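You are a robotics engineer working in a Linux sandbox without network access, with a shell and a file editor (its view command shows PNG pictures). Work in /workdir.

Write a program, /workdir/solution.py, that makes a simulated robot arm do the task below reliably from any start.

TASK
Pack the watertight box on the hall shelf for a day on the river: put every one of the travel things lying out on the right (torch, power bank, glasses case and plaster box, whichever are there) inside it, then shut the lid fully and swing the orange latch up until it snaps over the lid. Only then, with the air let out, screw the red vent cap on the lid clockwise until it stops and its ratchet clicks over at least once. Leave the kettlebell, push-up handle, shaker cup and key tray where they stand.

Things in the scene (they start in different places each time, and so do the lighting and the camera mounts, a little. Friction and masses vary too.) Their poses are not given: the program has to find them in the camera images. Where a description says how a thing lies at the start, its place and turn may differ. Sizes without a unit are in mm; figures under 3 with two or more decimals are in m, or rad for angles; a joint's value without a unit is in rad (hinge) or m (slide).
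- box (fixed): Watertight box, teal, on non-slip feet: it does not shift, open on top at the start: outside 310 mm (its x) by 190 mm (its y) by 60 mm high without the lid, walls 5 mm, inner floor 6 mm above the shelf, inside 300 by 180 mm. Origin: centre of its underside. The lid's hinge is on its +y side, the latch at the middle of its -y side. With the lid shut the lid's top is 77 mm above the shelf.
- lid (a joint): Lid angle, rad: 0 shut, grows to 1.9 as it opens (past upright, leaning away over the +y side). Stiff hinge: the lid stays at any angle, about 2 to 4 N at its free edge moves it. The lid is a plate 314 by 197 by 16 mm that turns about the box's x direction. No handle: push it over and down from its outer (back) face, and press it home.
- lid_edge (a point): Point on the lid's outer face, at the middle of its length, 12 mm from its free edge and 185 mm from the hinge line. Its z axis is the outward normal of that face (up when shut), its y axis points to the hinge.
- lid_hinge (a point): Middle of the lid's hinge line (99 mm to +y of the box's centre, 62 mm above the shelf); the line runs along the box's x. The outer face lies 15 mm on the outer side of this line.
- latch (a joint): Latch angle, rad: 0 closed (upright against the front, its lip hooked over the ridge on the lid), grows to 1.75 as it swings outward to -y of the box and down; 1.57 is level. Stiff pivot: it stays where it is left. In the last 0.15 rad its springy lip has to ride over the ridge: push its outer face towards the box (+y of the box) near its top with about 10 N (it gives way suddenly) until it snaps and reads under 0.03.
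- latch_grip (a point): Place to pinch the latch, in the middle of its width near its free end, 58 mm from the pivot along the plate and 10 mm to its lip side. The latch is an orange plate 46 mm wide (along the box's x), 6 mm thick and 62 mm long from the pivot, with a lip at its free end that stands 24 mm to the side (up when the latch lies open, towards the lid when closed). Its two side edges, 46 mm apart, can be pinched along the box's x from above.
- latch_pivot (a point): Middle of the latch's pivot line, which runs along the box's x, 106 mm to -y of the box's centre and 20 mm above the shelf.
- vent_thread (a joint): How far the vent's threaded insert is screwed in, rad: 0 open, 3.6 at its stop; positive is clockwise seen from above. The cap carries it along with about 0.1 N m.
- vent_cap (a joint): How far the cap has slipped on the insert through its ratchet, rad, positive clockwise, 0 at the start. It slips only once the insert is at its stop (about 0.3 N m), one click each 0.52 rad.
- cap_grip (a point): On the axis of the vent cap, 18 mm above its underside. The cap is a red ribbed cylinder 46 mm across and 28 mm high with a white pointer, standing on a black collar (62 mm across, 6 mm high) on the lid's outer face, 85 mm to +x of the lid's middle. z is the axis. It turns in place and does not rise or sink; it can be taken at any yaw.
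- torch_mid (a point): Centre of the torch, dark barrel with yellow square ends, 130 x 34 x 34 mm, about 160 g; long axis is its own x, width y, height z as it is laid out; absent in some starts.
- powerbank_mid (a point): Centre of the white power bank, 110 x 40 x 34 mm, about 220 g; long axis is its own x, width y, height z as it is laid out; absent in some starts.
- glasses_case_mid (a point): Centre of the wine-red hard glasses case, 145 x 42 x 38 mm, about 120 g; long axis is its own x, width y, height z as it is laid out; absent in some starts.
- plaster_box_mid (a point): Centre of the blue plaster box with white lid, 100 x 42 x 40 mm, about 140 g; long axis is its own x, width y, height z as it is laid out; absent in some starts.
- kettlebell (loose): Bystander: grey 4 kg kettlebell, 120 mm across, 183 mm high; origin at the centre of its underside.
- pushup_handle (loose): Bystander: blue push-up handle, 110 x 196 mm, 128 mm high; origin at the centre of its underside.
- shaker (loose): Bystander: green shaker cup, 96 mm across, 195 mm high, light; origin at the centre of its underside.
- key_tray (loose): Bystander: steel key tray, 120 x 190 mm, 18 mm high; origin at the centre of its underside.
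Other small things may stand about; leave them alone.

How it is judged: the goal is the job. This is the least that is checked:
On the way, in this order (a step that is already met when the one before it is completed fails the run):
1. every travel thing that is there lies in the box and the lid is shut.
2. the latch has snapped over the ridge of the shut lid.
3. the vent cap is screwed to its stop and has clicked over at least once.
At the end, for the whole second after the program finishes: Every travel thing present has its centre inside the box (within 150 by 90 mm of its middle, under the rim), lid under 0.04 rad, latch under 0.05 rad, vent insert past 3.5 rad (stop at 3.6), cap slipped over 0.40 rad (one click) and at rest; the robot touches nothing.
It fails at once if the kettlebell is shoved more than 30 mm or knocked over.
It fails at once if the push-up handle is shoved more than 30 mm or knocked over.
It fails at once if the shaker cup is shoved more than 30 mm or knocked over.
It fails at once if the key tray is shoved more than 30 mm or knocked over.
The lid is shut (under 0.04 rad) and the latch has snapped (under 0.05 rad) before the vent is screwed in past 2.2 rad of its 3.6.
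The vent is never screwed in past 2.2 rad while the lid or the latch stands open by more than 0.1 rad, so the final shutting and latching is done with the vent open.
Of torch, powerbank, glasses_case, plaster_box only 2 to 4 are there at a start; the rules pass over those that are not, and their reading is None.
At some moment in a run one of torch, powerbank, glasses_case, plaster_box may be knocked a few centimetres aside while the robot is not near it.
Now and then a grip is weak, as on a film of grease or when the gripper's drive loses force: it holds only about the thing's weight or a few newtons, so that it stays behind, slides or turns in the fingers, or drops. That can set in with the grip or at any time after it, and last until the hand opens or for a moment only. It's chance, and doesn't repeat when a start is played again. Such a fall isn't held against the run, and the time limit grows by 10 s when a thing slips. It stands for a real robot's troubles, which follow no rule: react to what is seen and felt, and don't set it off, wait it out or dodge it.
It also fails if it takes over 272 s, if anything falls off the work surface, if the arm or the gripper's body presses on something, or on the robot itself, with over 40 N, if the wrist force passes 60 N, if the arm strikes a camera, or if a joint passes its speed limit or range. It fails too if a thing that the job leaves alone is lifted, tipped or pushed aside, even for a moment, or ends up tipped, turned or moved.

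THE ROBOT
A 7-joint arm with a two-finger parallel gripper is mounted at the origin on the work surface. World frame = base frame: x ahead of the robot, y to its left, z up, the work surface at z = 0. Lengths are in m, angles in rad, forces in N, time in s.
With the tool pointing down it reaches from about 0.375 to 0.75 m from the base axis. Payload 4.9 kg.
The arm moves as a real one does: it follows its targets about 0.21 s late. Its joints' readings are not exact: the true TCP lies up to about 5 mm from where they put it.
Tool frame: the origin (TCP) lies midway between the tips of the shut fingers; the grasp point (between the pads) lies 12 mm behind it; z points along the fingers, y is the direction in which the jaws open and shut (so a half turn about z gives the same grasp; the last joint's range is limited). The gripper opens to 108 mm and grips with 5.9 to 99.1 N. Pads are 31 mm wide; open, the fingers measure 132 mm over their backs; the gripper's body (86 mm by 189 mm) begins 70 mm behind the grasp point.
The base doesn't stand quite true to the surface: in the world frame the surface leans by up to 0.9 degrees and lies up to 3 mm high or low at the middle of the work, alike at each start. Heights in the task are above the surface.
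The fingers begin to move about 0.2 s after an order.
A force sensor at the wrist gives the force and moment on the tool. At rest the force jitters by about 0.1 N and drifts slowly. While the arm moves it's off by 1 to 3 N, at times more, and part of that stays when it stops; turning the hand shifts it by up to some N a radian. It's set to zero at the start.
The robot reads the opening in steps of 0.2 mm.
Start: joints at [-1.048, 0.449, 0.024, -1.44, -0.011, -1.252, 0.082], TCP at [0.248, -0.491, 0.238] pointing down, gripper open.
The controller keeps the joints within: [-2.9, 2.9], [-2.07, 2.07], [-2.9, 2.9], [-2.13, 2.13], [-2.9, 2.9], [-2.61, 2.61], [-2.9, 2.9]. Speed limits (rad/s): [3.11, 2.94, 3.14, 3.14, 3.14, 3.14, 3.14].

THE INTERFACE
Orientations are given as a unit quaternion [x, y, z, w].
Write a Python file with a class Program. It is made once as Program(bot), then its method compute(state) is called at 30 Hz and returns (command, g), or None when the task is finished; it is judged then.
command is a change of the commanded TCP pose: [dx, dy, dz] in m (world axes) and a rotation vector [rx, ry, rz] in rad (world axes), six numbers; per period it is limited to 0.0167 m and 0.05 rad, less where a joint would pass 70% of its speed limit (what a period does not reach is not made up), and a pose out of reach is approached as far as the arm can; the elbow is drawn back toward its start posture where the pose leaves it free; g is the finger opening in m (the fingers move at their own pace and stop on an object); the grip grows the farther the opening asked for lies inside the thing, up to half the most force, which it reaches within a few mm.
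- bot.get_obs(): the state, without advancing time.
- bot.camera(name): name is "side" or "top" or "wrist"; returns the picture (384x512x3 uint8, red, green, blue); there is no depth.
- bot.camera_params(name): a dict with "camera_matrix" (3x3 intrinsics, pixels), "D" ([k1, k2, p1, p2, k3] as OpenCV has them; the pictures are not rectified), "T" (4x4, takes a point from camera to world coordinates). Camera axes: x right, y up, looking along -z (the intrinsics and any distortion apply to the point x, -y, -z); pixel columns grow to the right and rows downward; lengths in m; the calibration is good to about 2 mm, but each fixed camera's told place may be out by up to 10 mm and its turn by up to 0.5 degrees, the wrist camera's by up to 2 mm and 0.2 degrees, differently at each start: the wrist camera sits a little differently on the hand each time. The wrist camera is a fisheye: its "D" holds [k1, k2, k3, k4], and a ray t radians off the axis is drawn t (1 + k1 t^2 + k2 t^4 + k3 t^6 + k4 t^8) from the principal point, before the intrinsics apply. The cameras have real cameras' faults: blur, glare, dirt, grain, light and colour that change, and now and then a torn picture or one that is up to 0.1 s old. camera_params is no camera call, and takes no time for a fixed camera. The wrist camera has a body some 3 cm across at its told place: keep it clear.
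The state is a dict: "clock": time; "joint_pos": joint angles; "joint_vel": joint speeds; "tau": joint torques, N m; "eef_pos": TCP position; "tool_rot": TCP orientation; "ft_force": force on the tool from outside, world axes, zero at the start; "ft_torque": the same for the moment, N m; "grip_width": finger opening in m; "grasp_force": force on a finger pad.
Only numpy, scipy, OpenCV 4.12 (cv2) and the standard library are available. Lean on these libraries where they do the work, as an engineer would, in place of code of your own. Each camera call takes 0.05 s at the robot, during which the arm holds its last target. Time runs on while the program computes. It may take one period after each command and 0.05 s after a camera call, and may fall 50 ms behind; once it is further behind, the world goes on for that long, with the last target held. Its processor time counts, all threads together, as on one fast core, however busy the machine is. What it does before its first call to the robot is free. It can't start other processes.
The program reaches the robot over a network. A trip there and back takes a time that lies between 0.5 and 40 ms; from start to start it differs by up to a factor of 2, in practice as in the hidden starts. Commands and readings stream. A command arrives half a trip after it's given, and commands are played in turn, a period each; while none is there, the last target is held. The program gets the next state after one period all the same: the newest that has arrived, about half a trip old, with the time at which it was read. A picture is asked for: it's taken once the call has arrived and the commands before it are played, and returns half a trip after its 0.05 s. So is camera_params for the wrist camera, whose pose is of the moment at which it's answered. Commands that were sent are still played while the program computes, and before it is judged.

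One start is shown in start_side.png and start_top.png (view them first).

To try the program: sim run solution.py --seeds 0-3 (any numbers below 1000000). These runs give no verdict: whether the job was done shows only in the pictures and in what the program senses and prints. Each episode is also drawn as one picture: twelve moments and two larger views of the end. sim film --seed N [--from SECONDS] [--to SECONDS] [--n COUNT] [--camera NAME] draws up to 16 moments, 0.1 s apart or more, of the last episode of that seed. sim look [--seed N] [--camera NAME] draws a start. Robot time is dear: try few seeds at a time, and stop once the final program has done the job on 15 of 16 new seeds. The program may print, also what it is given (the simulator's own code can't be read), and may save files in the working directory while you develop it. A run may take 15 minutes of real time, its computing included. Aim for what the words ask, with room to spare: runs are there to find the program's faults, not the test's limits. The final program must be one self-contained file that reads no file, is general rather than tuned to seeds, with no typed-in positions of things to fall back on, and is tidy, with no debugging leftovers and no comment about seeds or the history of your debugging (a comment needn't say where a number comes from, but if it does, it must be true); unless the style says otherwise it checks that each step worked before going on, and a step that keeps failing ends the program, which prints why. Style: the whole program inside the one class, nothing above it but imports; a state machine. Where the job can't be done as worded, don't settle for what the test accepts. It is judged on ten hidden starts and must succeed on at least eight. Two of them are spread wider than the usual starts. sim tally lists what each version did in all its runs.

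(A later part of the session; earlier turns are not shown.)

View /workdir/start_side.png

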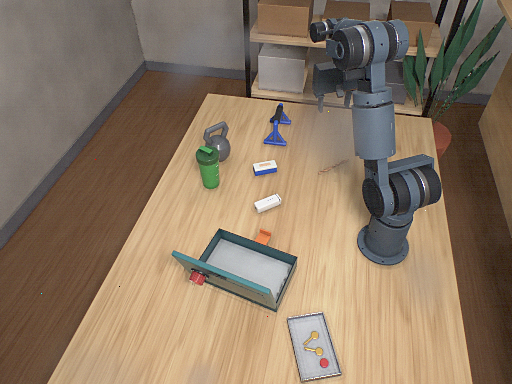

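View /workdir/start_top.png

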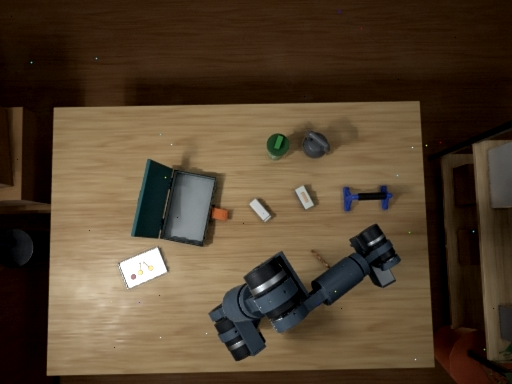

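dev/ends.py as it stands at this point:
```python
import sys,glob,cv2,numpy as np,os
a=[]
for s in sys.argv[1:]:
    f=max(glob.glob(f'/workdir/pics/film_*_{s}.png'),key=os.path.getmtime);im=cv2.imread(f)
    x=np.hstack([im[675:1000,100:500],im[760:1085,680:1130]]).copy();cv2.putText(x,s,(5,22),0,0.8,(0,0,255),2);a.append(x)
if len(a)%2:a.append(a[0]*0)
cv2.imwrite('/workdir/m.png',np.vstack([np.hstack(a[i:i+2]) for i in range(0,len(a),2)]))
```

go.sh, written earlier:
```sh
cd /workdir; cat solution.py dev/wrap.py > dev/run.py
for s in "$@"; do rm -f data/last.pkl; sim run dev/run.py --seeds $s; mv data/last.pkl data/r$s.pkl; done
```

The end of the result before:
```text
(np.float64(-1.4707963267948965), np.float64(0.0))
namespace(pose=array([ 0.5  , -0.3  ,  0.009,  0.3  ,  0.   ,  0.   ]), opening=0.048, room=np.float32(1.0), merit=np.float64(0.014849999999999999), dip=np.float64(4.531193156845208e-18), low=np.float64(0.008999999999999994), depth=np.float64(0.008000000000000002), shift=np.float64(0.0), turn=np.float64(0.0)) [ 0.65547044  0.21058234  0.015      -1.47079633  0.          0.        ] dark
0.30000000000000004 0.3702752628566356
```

```bash
cd /workdir && sim run solution.py --seeds 106-109; python3 dev/ends.py 106 107 108 109
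```

View /workdir/m.png

```text
seed 106: ran (116.79 s, 2.92 s of it while the program computed)
  peaks (forces smoothed over 0.04 s; joint_speed as a share of its limit): {'wrist_N': 27.05, 'joint_speed': 0.55}
  printed:
    The torch is in the box.
    The plaster box is in the box.
    The box is packed, shut and latched, and the vent is screwed in.
seed 107: ran (143.26 s, 3.49 s of it while the program computed)
  peaks (forces smoothed over 0.04 s; joint_speed as a share of its limit): {'wrist_N': 23.57, 'joint_speed': 0.55}
  printed:
    The glasses case is in the box.
    The torch is in the box.
    Trying again: the power bank has moved.
    The power bank is in the box.
    The box is packed, shut and latched, and the vent is screwed in.
seed 108: ran (116.35 s, 3.81 s of it while the program computed)
  peaks (forces smoothed over 0.04 s; joint_speed as a share of its limit): {'wrist_N': 26.69, 'joint_speed': 0.58}
  printed:
    The power bank is in the box.
    The plaster box is in the box.
    The box is packed, shut and latched, and the vent is screwed in.
seed 109: ran (141.65 s, 3.79 s of it while the program computed)
  peaks (forces smoothed over 0.04 s; joint_speed as a share of its limit): {'wrist_N': 25.69, 'joint_speed': 0.54}
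  printed:
    The glasses case is in the box.
    The plaster box is in the box.
    The power bank is in the box.
    The box is packed, shut and latched, and the vent is screwed in.
seed 106 drawn, picture: /workdir/pics/film_42_106.png
seed 107 drawn, picture: /workdir/pics/film_42_107.png
seed 108 drawn, picture: /workdir/pics/film_42_108.png
seed 109 drawn, picture: /workdir/pics/film_42_109.png
4 run
```

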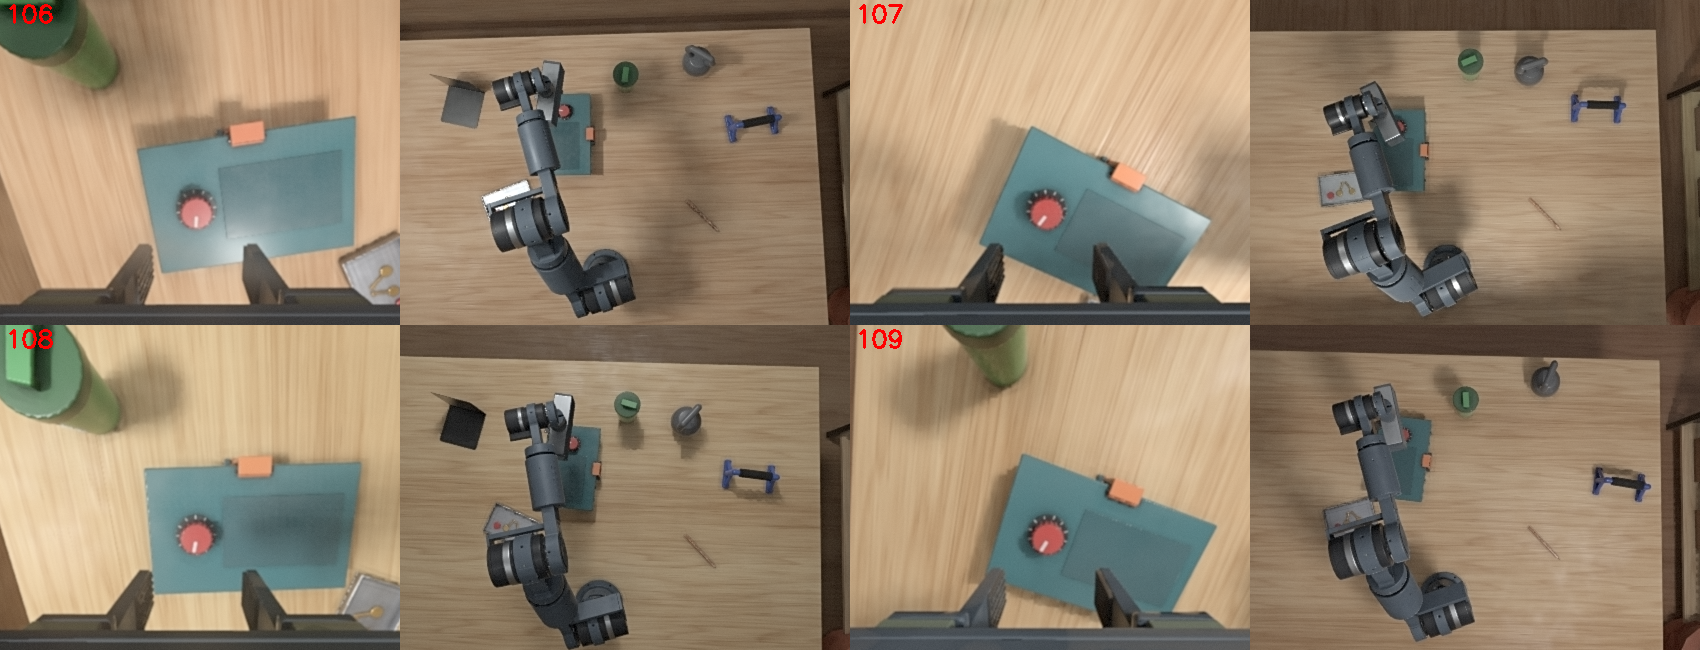

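```bash
cd /workdir && sim run solution.py --seeds 110-113; python3 dev/ends.py 110 111 112 113
```

View /workdir/m.png

```text
seed 110: ran (114.42 s, 2.93 s of it while the program computed)
  peaks (forces smoothed over 0.04 s; joint_speed as a share of its limit): {'wrist_N': 23.17, 'joint_speed': 0.5}
  printed:
    The torch is in the box.
    The power bank is in the box.
    The box is packed, shut and latched, and the vent is screwed in.
seed 111: ran (115.34 s, 3.26 s of it while the program computed)
  peaks (forces smoothed over 0.04 s; joint_speed as a share of its limit): {'wrist_N': 23.49, 'joint_speed': 0.59}
  printed:
    Trying again: the torch has moved.
    The torch is in the box.
    The power bank is in the box.
    The box is packed, shut and latched, and the vent is screwed in.
seed 112: ran (141.74 s, 3.94 s of it while the program computed)
  peaks (forces smoothed over 0.04 s; joint_speed as a share of its limit): {'wrist_N': 26.98, 'joint_speed': 0.6}
  printed:
    The glasses case is in the box.
    The power bank is in the box.
    The plaster box is in the box.
    The box is packed, shut and latched, and the vent is screwed in.
seed 113: ran (136.97 s, 3.88 s of it while the program computed)
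  peaks (forces smoothed over 0.04 s; joint_speed as a share of its limit): {'wrist_N': 23.48, 'joint_speed': 0.52}
  printed:
    The glasses case is in the box.
    The torch is in the box.
    The plaster box is in the box.
    The box is packed, shut and latched, and the vent is screwed in.
seed 110 drawn, picture: /workdir/pics/film_46_110.png
seed 111 drawn, picture: /workdir/pics/film_46_111.png
seed 112 drawn, picture: /workdir/pics/film_46_112.png
seed 113 drawn, picture: /workdir/pics/film_46_113.png
4 run
```

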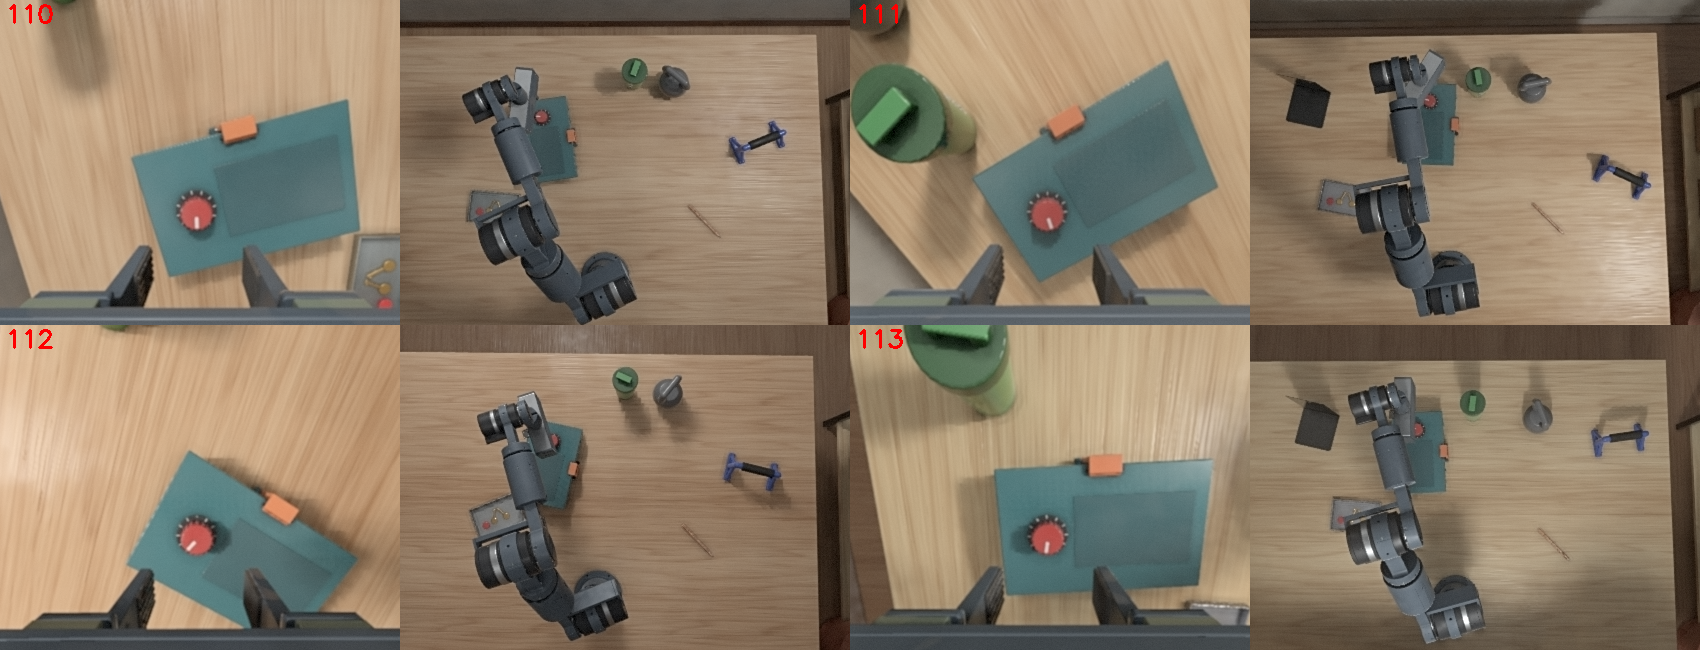

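```bash
cd /workdir && sim run solution.py --seeds 114-117; python3 dev/ends.py 114 115 116 117
```

View /workdir/m.png

```text
seed 114: ran (164.49 s, 5.68 s of it while the program computed)
  peaks (forces smoothed over 0.04 s; joint_speed as a share of its limit): {'wrist_N': 22.74, 'joint_speed': 0.56}
  printed:
    The glasses case is in the box.
    Trying again: the torch has moved.
    The torch is in the box.
    The power bank is in the box.
    The plaster box is in the box.
    The box is packed, shut and latched, and the vent is screwed in.
seed 115: ran (141.36 s, 3.95 s of it while the program computed)
  peaks (forces smoothed over 0.04 s; joint_speed as a share of its limit): {'wrist_N': 26.29, 'joint_speed': 0.53}
  printed:
    The torch is in the box.
    The glasses case is in the box.
    The power bank is in the box.
    The box is packed, shut and latched, and the vent is screwed in.
seed 116: ran (110.52 s, 7.79 s of it while the program computed)
  peaks (forces smoothed over 0.04 s; joint_speed as a share of its limit): {'wrist_N': 10.11, 'joint_speed': 0.67}
  printed:
    The torch is in the box.
    The glasses case is in the box.
    Trying again: the power bank has moved.
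    Trying again: the fingers met something at the power bank.
    Trying again: the fingers met something at the power bank.
    Trying again: the fingers met something at the power bank.
    Giving up: the fingers met something at the power bank.
seed 117: ran (137.3 s, 4.16 s of it while the program computed)
  peaks (forces smoothed over 0.04 s; joint_speed as a share of its limit): {'wrist_N': 25.59, 'joint_speed': 0.58}
  printed:
    The glasses case is in the box.
    The plaster box is in the box.
    Trying again: the power bank has moved.
    The power bank is in the box.
    The box is packed, shut and latched, and the vent is screwed in.
seed 114 drawn, picture: /workdir/pics/film_50_114.png
seed 115 drawn, picture: /workdir/pics/film_50_115.png
seed 116 drawn, picture: /workdir/pics/film_50_116.png
seed 117 drawn, picture: /workdir/pics/film_50_117.png
4 run
```

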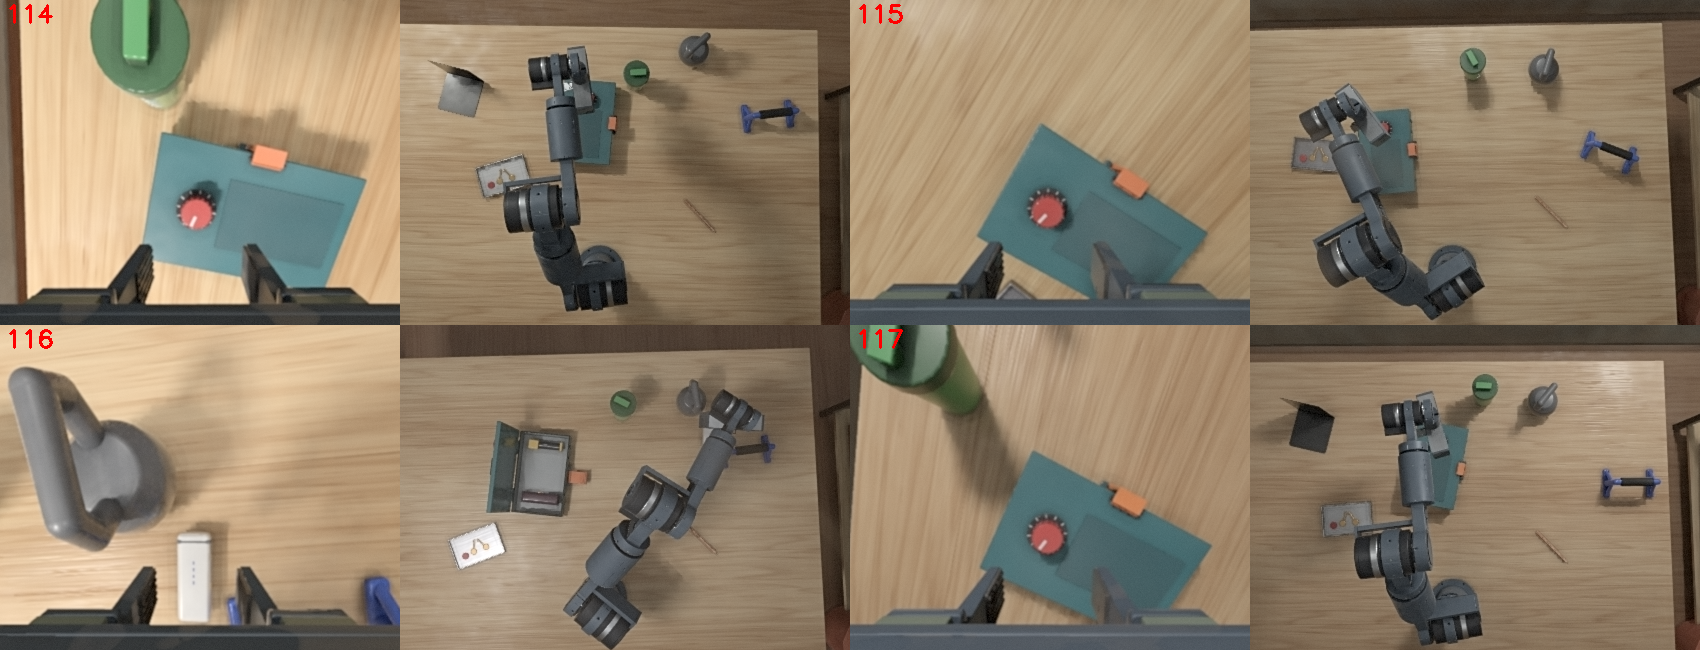

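```bash
cd /workdir && cat dev/wrap.py dev/plot.py; sim film --seed 116 --from 62 --to 82 --n 12 --camera side
```

View /workdir/pics/film_50_116.png

```text


import pickle as _pk
np.set_printoptions(precision=4,suppress=True,linewidth=200)
_Base=Program
class Program(_Base):
    def __init__(s,bot):
        s.shots=[];s.log=[];s.last=None
        super().__init__(bot)
    def make_view(s,rgb,cam,st):
        s.shots.append(('wrist',rgb.astype(np.uint8),cam,st,s.state,None if s.box is None else s.box.pose.copy(),[(t.name,t.pose.copy()) for t in s.packed]))
        return super().make_view(rgb,cam,st)
    def compute(s,st):
        try: r=super().compute(st)
        except Exception:
            import traceback;print(traceback.format_exc());r=None
        s.log.append((st,s.pose.copy(),s.opening,s.state))
        if s.state!=s.last:
            f=lambda L:[(t.name,t.pose.round(4).tolist(),round(float(t.score),2)) for t in L]
            ex=''
            if s.last=='survey': ex=f([s.box]+s.bystanders+s.loose) if s.box else ''
            if s.last=='measure_box' and s.box: ex=f([s.box])
            if s.last=='sight': ex=f([s.thing])
            print(round(st['clock'],1),s.state,ex);s.last=s.state
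        if r is None or np.linalg.norm(st['ft_force'])>45: _pk.dump((s.shots,s.log),open('/workdir/data/last.pkl','wb'))
        return r
import sys,pickle,numpy as np,cv2
_,log=pickle.load(open(f'/workdir/data/{sys.argv[1]}.pkl','rb'));a,b=map(float,sys.argv[2:4])
L=[l for l in log if a<=l[0]['clock']<=b];t=np.array([l[0]['clock'] for l in L])
S={'F':[l[0]['ft_force'] for l in L],'M':[l[0]['ft_torque'] for l in L],'grasp':[[l[0]['grasp_force']] for l in L],'width':[[l[0]['grip_width'],l[2]] for l in L],'pos':[l[0]['eef_pos']-L[0][0]['eef_pos'] for l in L],'yaw':[[l[1][3]] for l in L]}
ims=[]
for k,v in S.items():
    v=np.array(v);im=np.full((190,1500,3),255,np.uint8);lo,hi=v.min(),v.max()+1e-9
    for s in np.arange(np.ceil(a),b,max(1,int((b-a)/20))):
        x=int(80+(s-a)/(b-a)*1400);cv2.line(im,(x,0),(x,190),(225,225,225));cv2.putText(im,str(int(s)),(x,186),0,0.4,(0,0,0))
    for y in np.linspace(lo,hi,5):
        r=int(175-(y-lo)/(hi-lo)*165);cv2.line(im,(80,r),(1500,r),(225,225,225));cv2.putText(im,'%.3f'%y,(20,r+4),0,0.4,(0,0,0))
    for c,col in zip(v.T,[(0,0,255),(0,160,0),(255,0,0)]): cv2.polylines(im,[np.c_[80+(t-a)/(b-a)*1400,175-(c-lo)/(hi-lo)*165].astype(np.int32)],False,col)
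    cv2.putText(im,k,(90,20),0,0.6,(0,0,0));ims.append(im)
cv2.imwrite('/workdir/'+(sys.argv[4] if len(sys.argv)>4 else 'm.png'),np.vstack(ims))
picture: /workdir/pics/part_3_116.png
```

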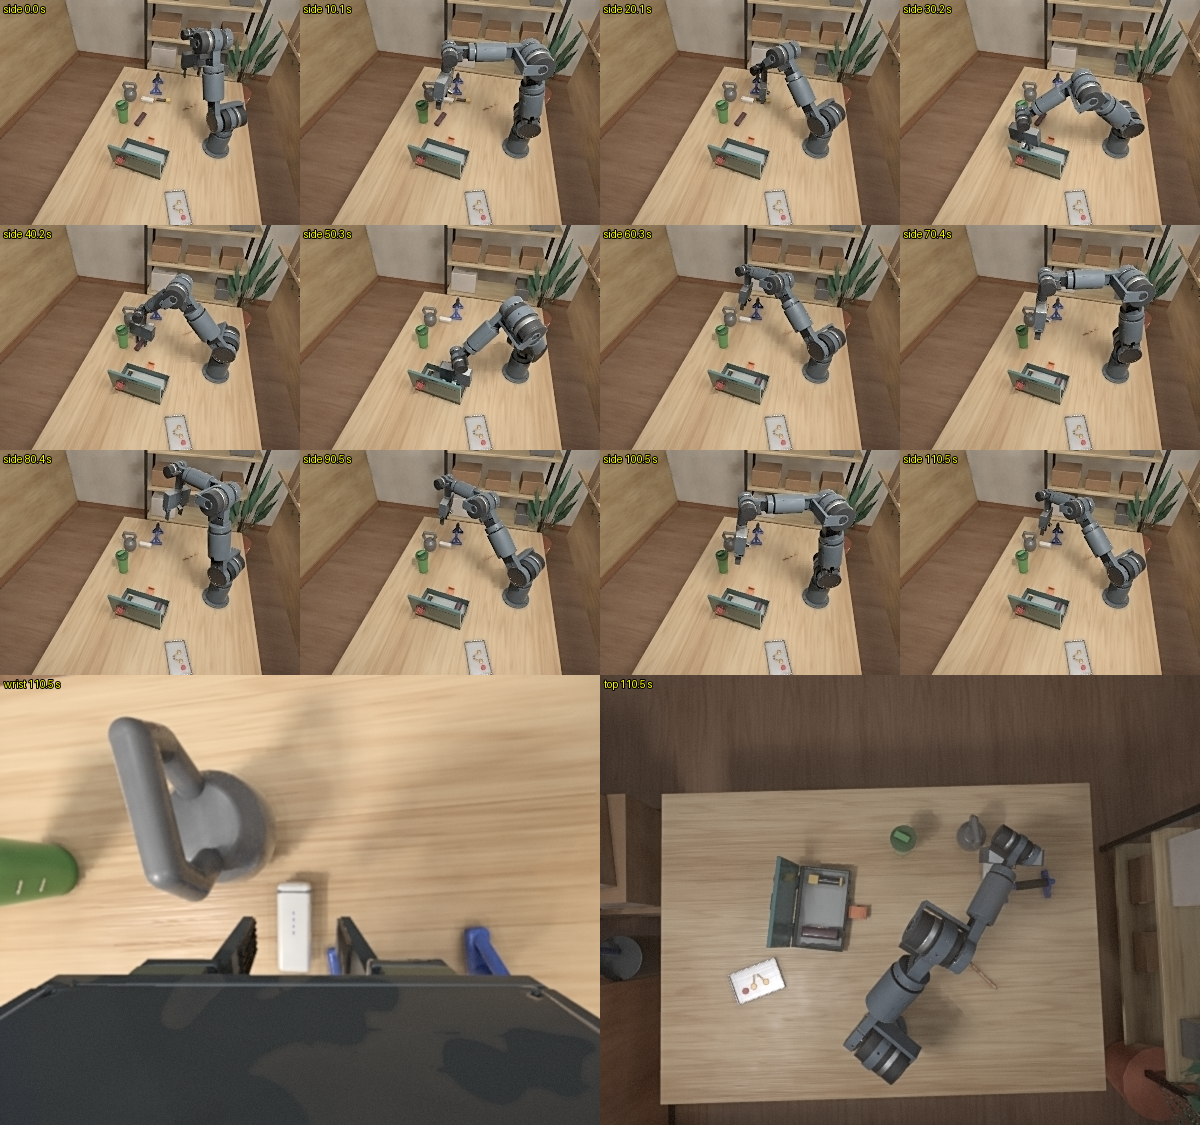

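```bash
cd /workdir && bash dev/go.sh 116 && python3 - <<'EOF'
import pickle,numpy as np
np.set_printoptions(precision=3,suppress=True,linewidth=220)
sh,log=pickle.load(open('/workdir/data/r116.pkl','rb'))
idx=[i for i,l in enumerate(log) if l[3]=='pick' and l[0]['clock']>56]
first=[i for i in idx if log[i][0]['clock']<log[idx[0]][0]['clock']+9]
for i in first[::4]:
    s,p,o,_=log[i];print(round(s['clock'],1),p,np.array(s['eef_pos']),np.array(s['ft_force']).round(1),np.array(s['ft_torque']).round(2),np.array(s['joint_pos']).round(2))
EOF
```

```text
seed 116: ran (110.16 s, 7.6 s of it while the program computed)
  peaks (forces smoothed over 0.04 s; joint_speed as a share of its limit): {'wrist_N': 9.97, 'joint_speed': 0.67}
  printed:
    0.0 survey 
    7.2 measure_box [('box', [0.4852, 0.2171, 0.0, -0.1279, 0.0], 0.57), ('shaker', [0.7211, -0.1009, 0.0, -0.1276, 0.0], 0.44), ('handle', [0.5455, -0.5774, 0.0, 0.096, 0.0], 0.77), ('kettlebell', [0.7431, -0.3688, 0.0, 0.1103, 0.0], 0.55), ('glasses case', [0.5899, -0.1322, 0.0, 1.3328, 0.0], 0.9), ('power bank', [0.5903, -0.373, 0.0, -0.0906, 0.0], 0.88), ('torch', [0.4592, -0.3997, 0.0, 3.2613, 0.0], 0.74)]
    12.6 sight [('box', [0.4832, 0.2158, 0.0, -0.1285, 0.0], 0.57)]
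    15.7 pick [('torch', [0.4568, -0.3988, 0.0, 3.2622, 0.0], 0.66)]
    22.3 carry 
    25.6 place 
    The torch is in the box.
    30.2 choose 
    31.0 sight 
    35.8 pick [('glasses case', [0.5865, -0.1292, 0.0014, 1.3265, 0.0], 0.79)]
    43.1 carry 
    47.9 place 
    The glasses case is in the box.
    53.5 choose 
    54.3 sight 
    Trying again: the power bank has moved.
    58.5 pick [('power bank', [0.6244, -0.4322, 0.0024, 3.058, 0.0], 0.74)]
    Trying again: the fingers met something at the power bank.
    62.2 survey 
    69.8 sight [('box', [0.4832, 0.2158, 0.0024, -0.1285, 0.0], 0.57), ('shaker', [0.7173, -0.1012, 0.0, -0.1037, 0.0], 0.44), ('handle', [0.5411, -0.5738, 0.0, 0.0941, 0.0], 0.77), ('kettlebell', [0.7431, -0.3688, 0.0, 0.1103, 0.0], 0.55), ('power bank', [0.6256, -0.4348, 0.0024, 3.061, 0.0], 0.0)]
    74.1 pick [('power bank', [0.6244, -0.4319, 0.0024, 3.059, 0.0], 0.74)]
    Trying again: the fingers met something at the power bank.
    77.8 survey 
    85.5 sight [('box', [0.4832, 0.2158, 0.0024, -0.1285, 0.0], 0.57), ('shaker', [0.7173, -0.1012, 0.0, -0.1037, 0.0], 0.44), ('handle', [0.5398, -0.5737, 0.0, 0.0846, 0.0], 0.77), ('kettlebell', [0.7431, -0.3688, 0.0, 0.1103, 0.0], 0.55), ('power bank', [0.6262, -0.4348, 0.0024, 3.0596, 0.0], 0.0)]
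    89.6 pick [('power bank', [0.6242, -0.4321, 0.0024, 3.0598, 0.0], 0.74)]
    Trying again: the fingers met something at the power bank.
    93.3 survey 
    100.9 sight [('box', [0.4832, 0.2158, 0.0024, -0.1285, 0.0], 0.57), ('shaker', [0.7173, -0.1012, 0.0, -0.1037, 0.0], 0.44), ('handle', [0.54, -0.5737, 0.0, 0.0853, 0.0], 0.77), ('kettlebell', [0.7431, -0.3688, 0.0, 0.1103, 0.0], 0.55), ('power bank', [0.6259, -0.4346, 0.0024, 3.0563, 0.0], 0.0)]
    105.2 pick [('power bank', [0.6242, -0.4319, 0.0024, 3.0591, 0.0], 0.74)]
    Giving up: the fingers met something at the power bank.
    108.8 end 
seed 116 drawn, picture: /workdir/pics/film_51_116.png
1 run
58.5 [ 0.623 -0.434  0.275 -0.085  0.009 -0.001] [ 0.623 -0.432  0.275] [ 0.1  0.3 -0.1] [ 0.14  0.17 -0.01] [-0.61  0.78  0.16 -0.77 -0.13 -1.43 -0.41]
59.1 [ 0.624 -0.455  0.272 -0.084  0.146 -0.012] [ 0.624 -0.433  0.275] [-0.5  0.1  0.3] [0.17 0.18 0.01] [-0.61  0.78  0.16 -0.77 -0.13 -1.43 -0.41]
59.3 [ 0.625 -0.46   0.27  -0.084  0.179 -0.015] [ 0.626 -0.44   0.274] [ 1.5  1.  -0.3] [0.19 0.17 0.03] [-0.65  0.78  0.18 -0.77 -0.09 -1.41 -0.45]
59.4 [ 0.627 -0.458  0.254 -0.084  0.179 -0.015] [ 0.623 -0.455  0.272] [-0.8 -1.2 -0.2] [-0.05  0.34 -0.03] [-0.7   0.78  0.21 -0.77 -0.06 -1.4  -0.48]
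59.5 [ 0.63  -0.455  0.225 -0.084  0.179 -0.015] [ 0.624 -0.459  0.265] [-0.4 -0.6  0.9] [-0.01  0.32 -0.01] [-0.72  0.79  0.22 -0.77 -0.04 -1.39 -0.49]
59.7 [ 0.635 -0.452  0.187 -0.084  0.179 -0.015] [ 0.628 -0.457  0.246] [0.2 0.5 0.2] [0.01 0.28 0.  ] [-0.72  0.82  0.23 -0.77 -0.04 -1.38 -0.49]
59.8 [ 0.64  -0.447  0.147 -0.084  0.179 -0.015] [ 0.632 -0.454  0.215] [-0.2  0.3  0.6] [-0.04  0.26 -0.01] [-0.72  0.86  0.23 -0.76 -0.04 -1.38 -0.49]
60.0 [ 0.644 -0.444  0.109 -0.084  0.179 -0.015] [ 0.637 -0.45   0.177] [-0.7  1.   0.2] [-0.04  0.23 -0.01] [-0.71  0.91  0.24 -0.76 -0.05 -1.36 -0.49]
60.1 [ 0.648 -0.441  0.08  -0.084  0.179 -0.015] [ 0.642 -0.446  0.138] [-0.   0.6 -0.5] [-0.08  0.2  -0.  ] [-0.71  0.96  0.24 -0.76 -0.06 -1.34 -0.48]
60.2 [ 0.65  -0.439  0.064 -0.084  0.179 -0.015] [ 0.646 -0.443  0.104] [-0.5 -0.5 -1.3] [-0.09  0.16 -0.01] [-0.7   1.    0.25 -0.76 -0.06 -1.31 -0.48]
60.4 [ 0.65  -0.439  0.061 -0.084  0.179 -0.015] [ 0.648 -0.44   0.078] [-0.4  0.6 -0.5] [-0.11  0.17 -0.01] [-0.7   1.04  0.25 -0.77 -0.07 -1.29 -0.48]
60.5 [ 0.651 -0.438  0.055 -0.084  0.179 -0.015] [ 0.649 -0.439  0.067] [-0.7  0.5 -0.3] [-0.11  0.17 -0.01] [-0.7   1.05  0.25 -0.77 -0.07 -1.28 -0.48]
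60.6 [ 0.652 -0.437  0.044 -0.084  0.179 -0.015] [ 0.651 -0.439  0.062] [-0.2  0.4  0.8] [-0.11  0.16 -0.01] [-0.7   1.06  0.25 -0.77 -0.07 -1.27 -0.47]
60.8 [ 0.654 -0.436  0.033 -0.084  0.179 -0.015] [ 0.652 -0.439  0.054] [0.9 0.8 0.8] [-0.11  0.16  0.  ] [-0.7   1.07  0.25 -0.77 -0.08 -1.26 -0.47]
60.9 [ 0.655 -0.435  0.023 -0.084  0.179 -0.015] [ 0.653 -0.437  0.042] [ 0.8  0.4 -0. ] [-0.12  0.16 -0.  ] [-0.69  1.08  0.25 -0.77 -0.08 -1.25 -0.47]
61.0 [ 0.652 -0.437  0.04  -0.084  0.179 -0.015] [ 0.652 -0.436  0.032] [-5.9 -0.6 -2.7] [-0.26  0.82  0.51] [-0.69  1.09  0.25 -0.77 -0.08 -1.24 -0.47]
61.1 [ 0.652 -0.437  0.04  -0.084  0.179 -0.015] [ 0.651 -0.436  0.033] [-4.5  1.5 -0.9] [-0.    0.68  0.46] [-0.69  1.09  0.25 -0.77 -0.08 -1.25 -0.47]
61.3 [ 0.652 -0.437  0.04  -0.084  0.179 -0.015] [ 0.652 -0.436  0.038] [-0.7  0.   0.5] [-0.12  0.17  0.02] [-0.69  1.09  0.26 -0.77 -0.08 -1.25 -0.47]
61.4 [ 0.652 -0.437  0.04  -0.084  0.179 -0.015] [ 0.653 -0.437  0.04 ] [-0.4  0.5 -0.3] [-0.11  0.15 -0.01] [-0.69  1.08  0.26 -0.77 -0.08 -1.25 -0.47]
61.5 [ 0.651 -0.438  0.045 -0.084  0.179 -0.015] [ 0.652 -0.437  0.04 ] [ 0.1 -0.2 -0.1] [-0.11  0.16 -0.  ] [-0.7   1.08  0.26 -0.77 -0.08 -1.25 -0.47]
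61.7 [ 0.649 -0.44   0.065 -0.084  0.179 -0.015] [ 0.652 -0.437  0.041] [ 0.4  0.3 -1. ] [-0.12  0.14 -0.  ] [-0.7   1.08  0.26 -0.77 -0.08 -1.25 -0.47]
61.8 [ 0.646 -0.442  0.093 -0.084  0.179 -0.015] [ 0.65  -0.438  0.052] [ 1.   1.  -0.3] [-0.11  0.15 -0.01] [-0.7   1.07  0.26 -0.77 -0.08 -1.26 -0.47]
62.0 [ 0.642 -0.445  0.121 -0.084  0.179 -0.015] [ 0.648 -0.441  0.073] [-0.1 -0.3  0.4] [-0.1   0.16  0.  ] [-0.7   1.04  0.26 -0.77 -0.08 -1.28 -0.47]
62.1 [ 0.64  -0.447  0.137 -0.084  0.179 -0.015] [ 0.645 -0.444  0.101] [-0.3 -0.4  1.7] [-0.09  0.17 -0.01] [-0.71  1.01  0.26 -0.77 -0.08 -1.31 -0.47]
```

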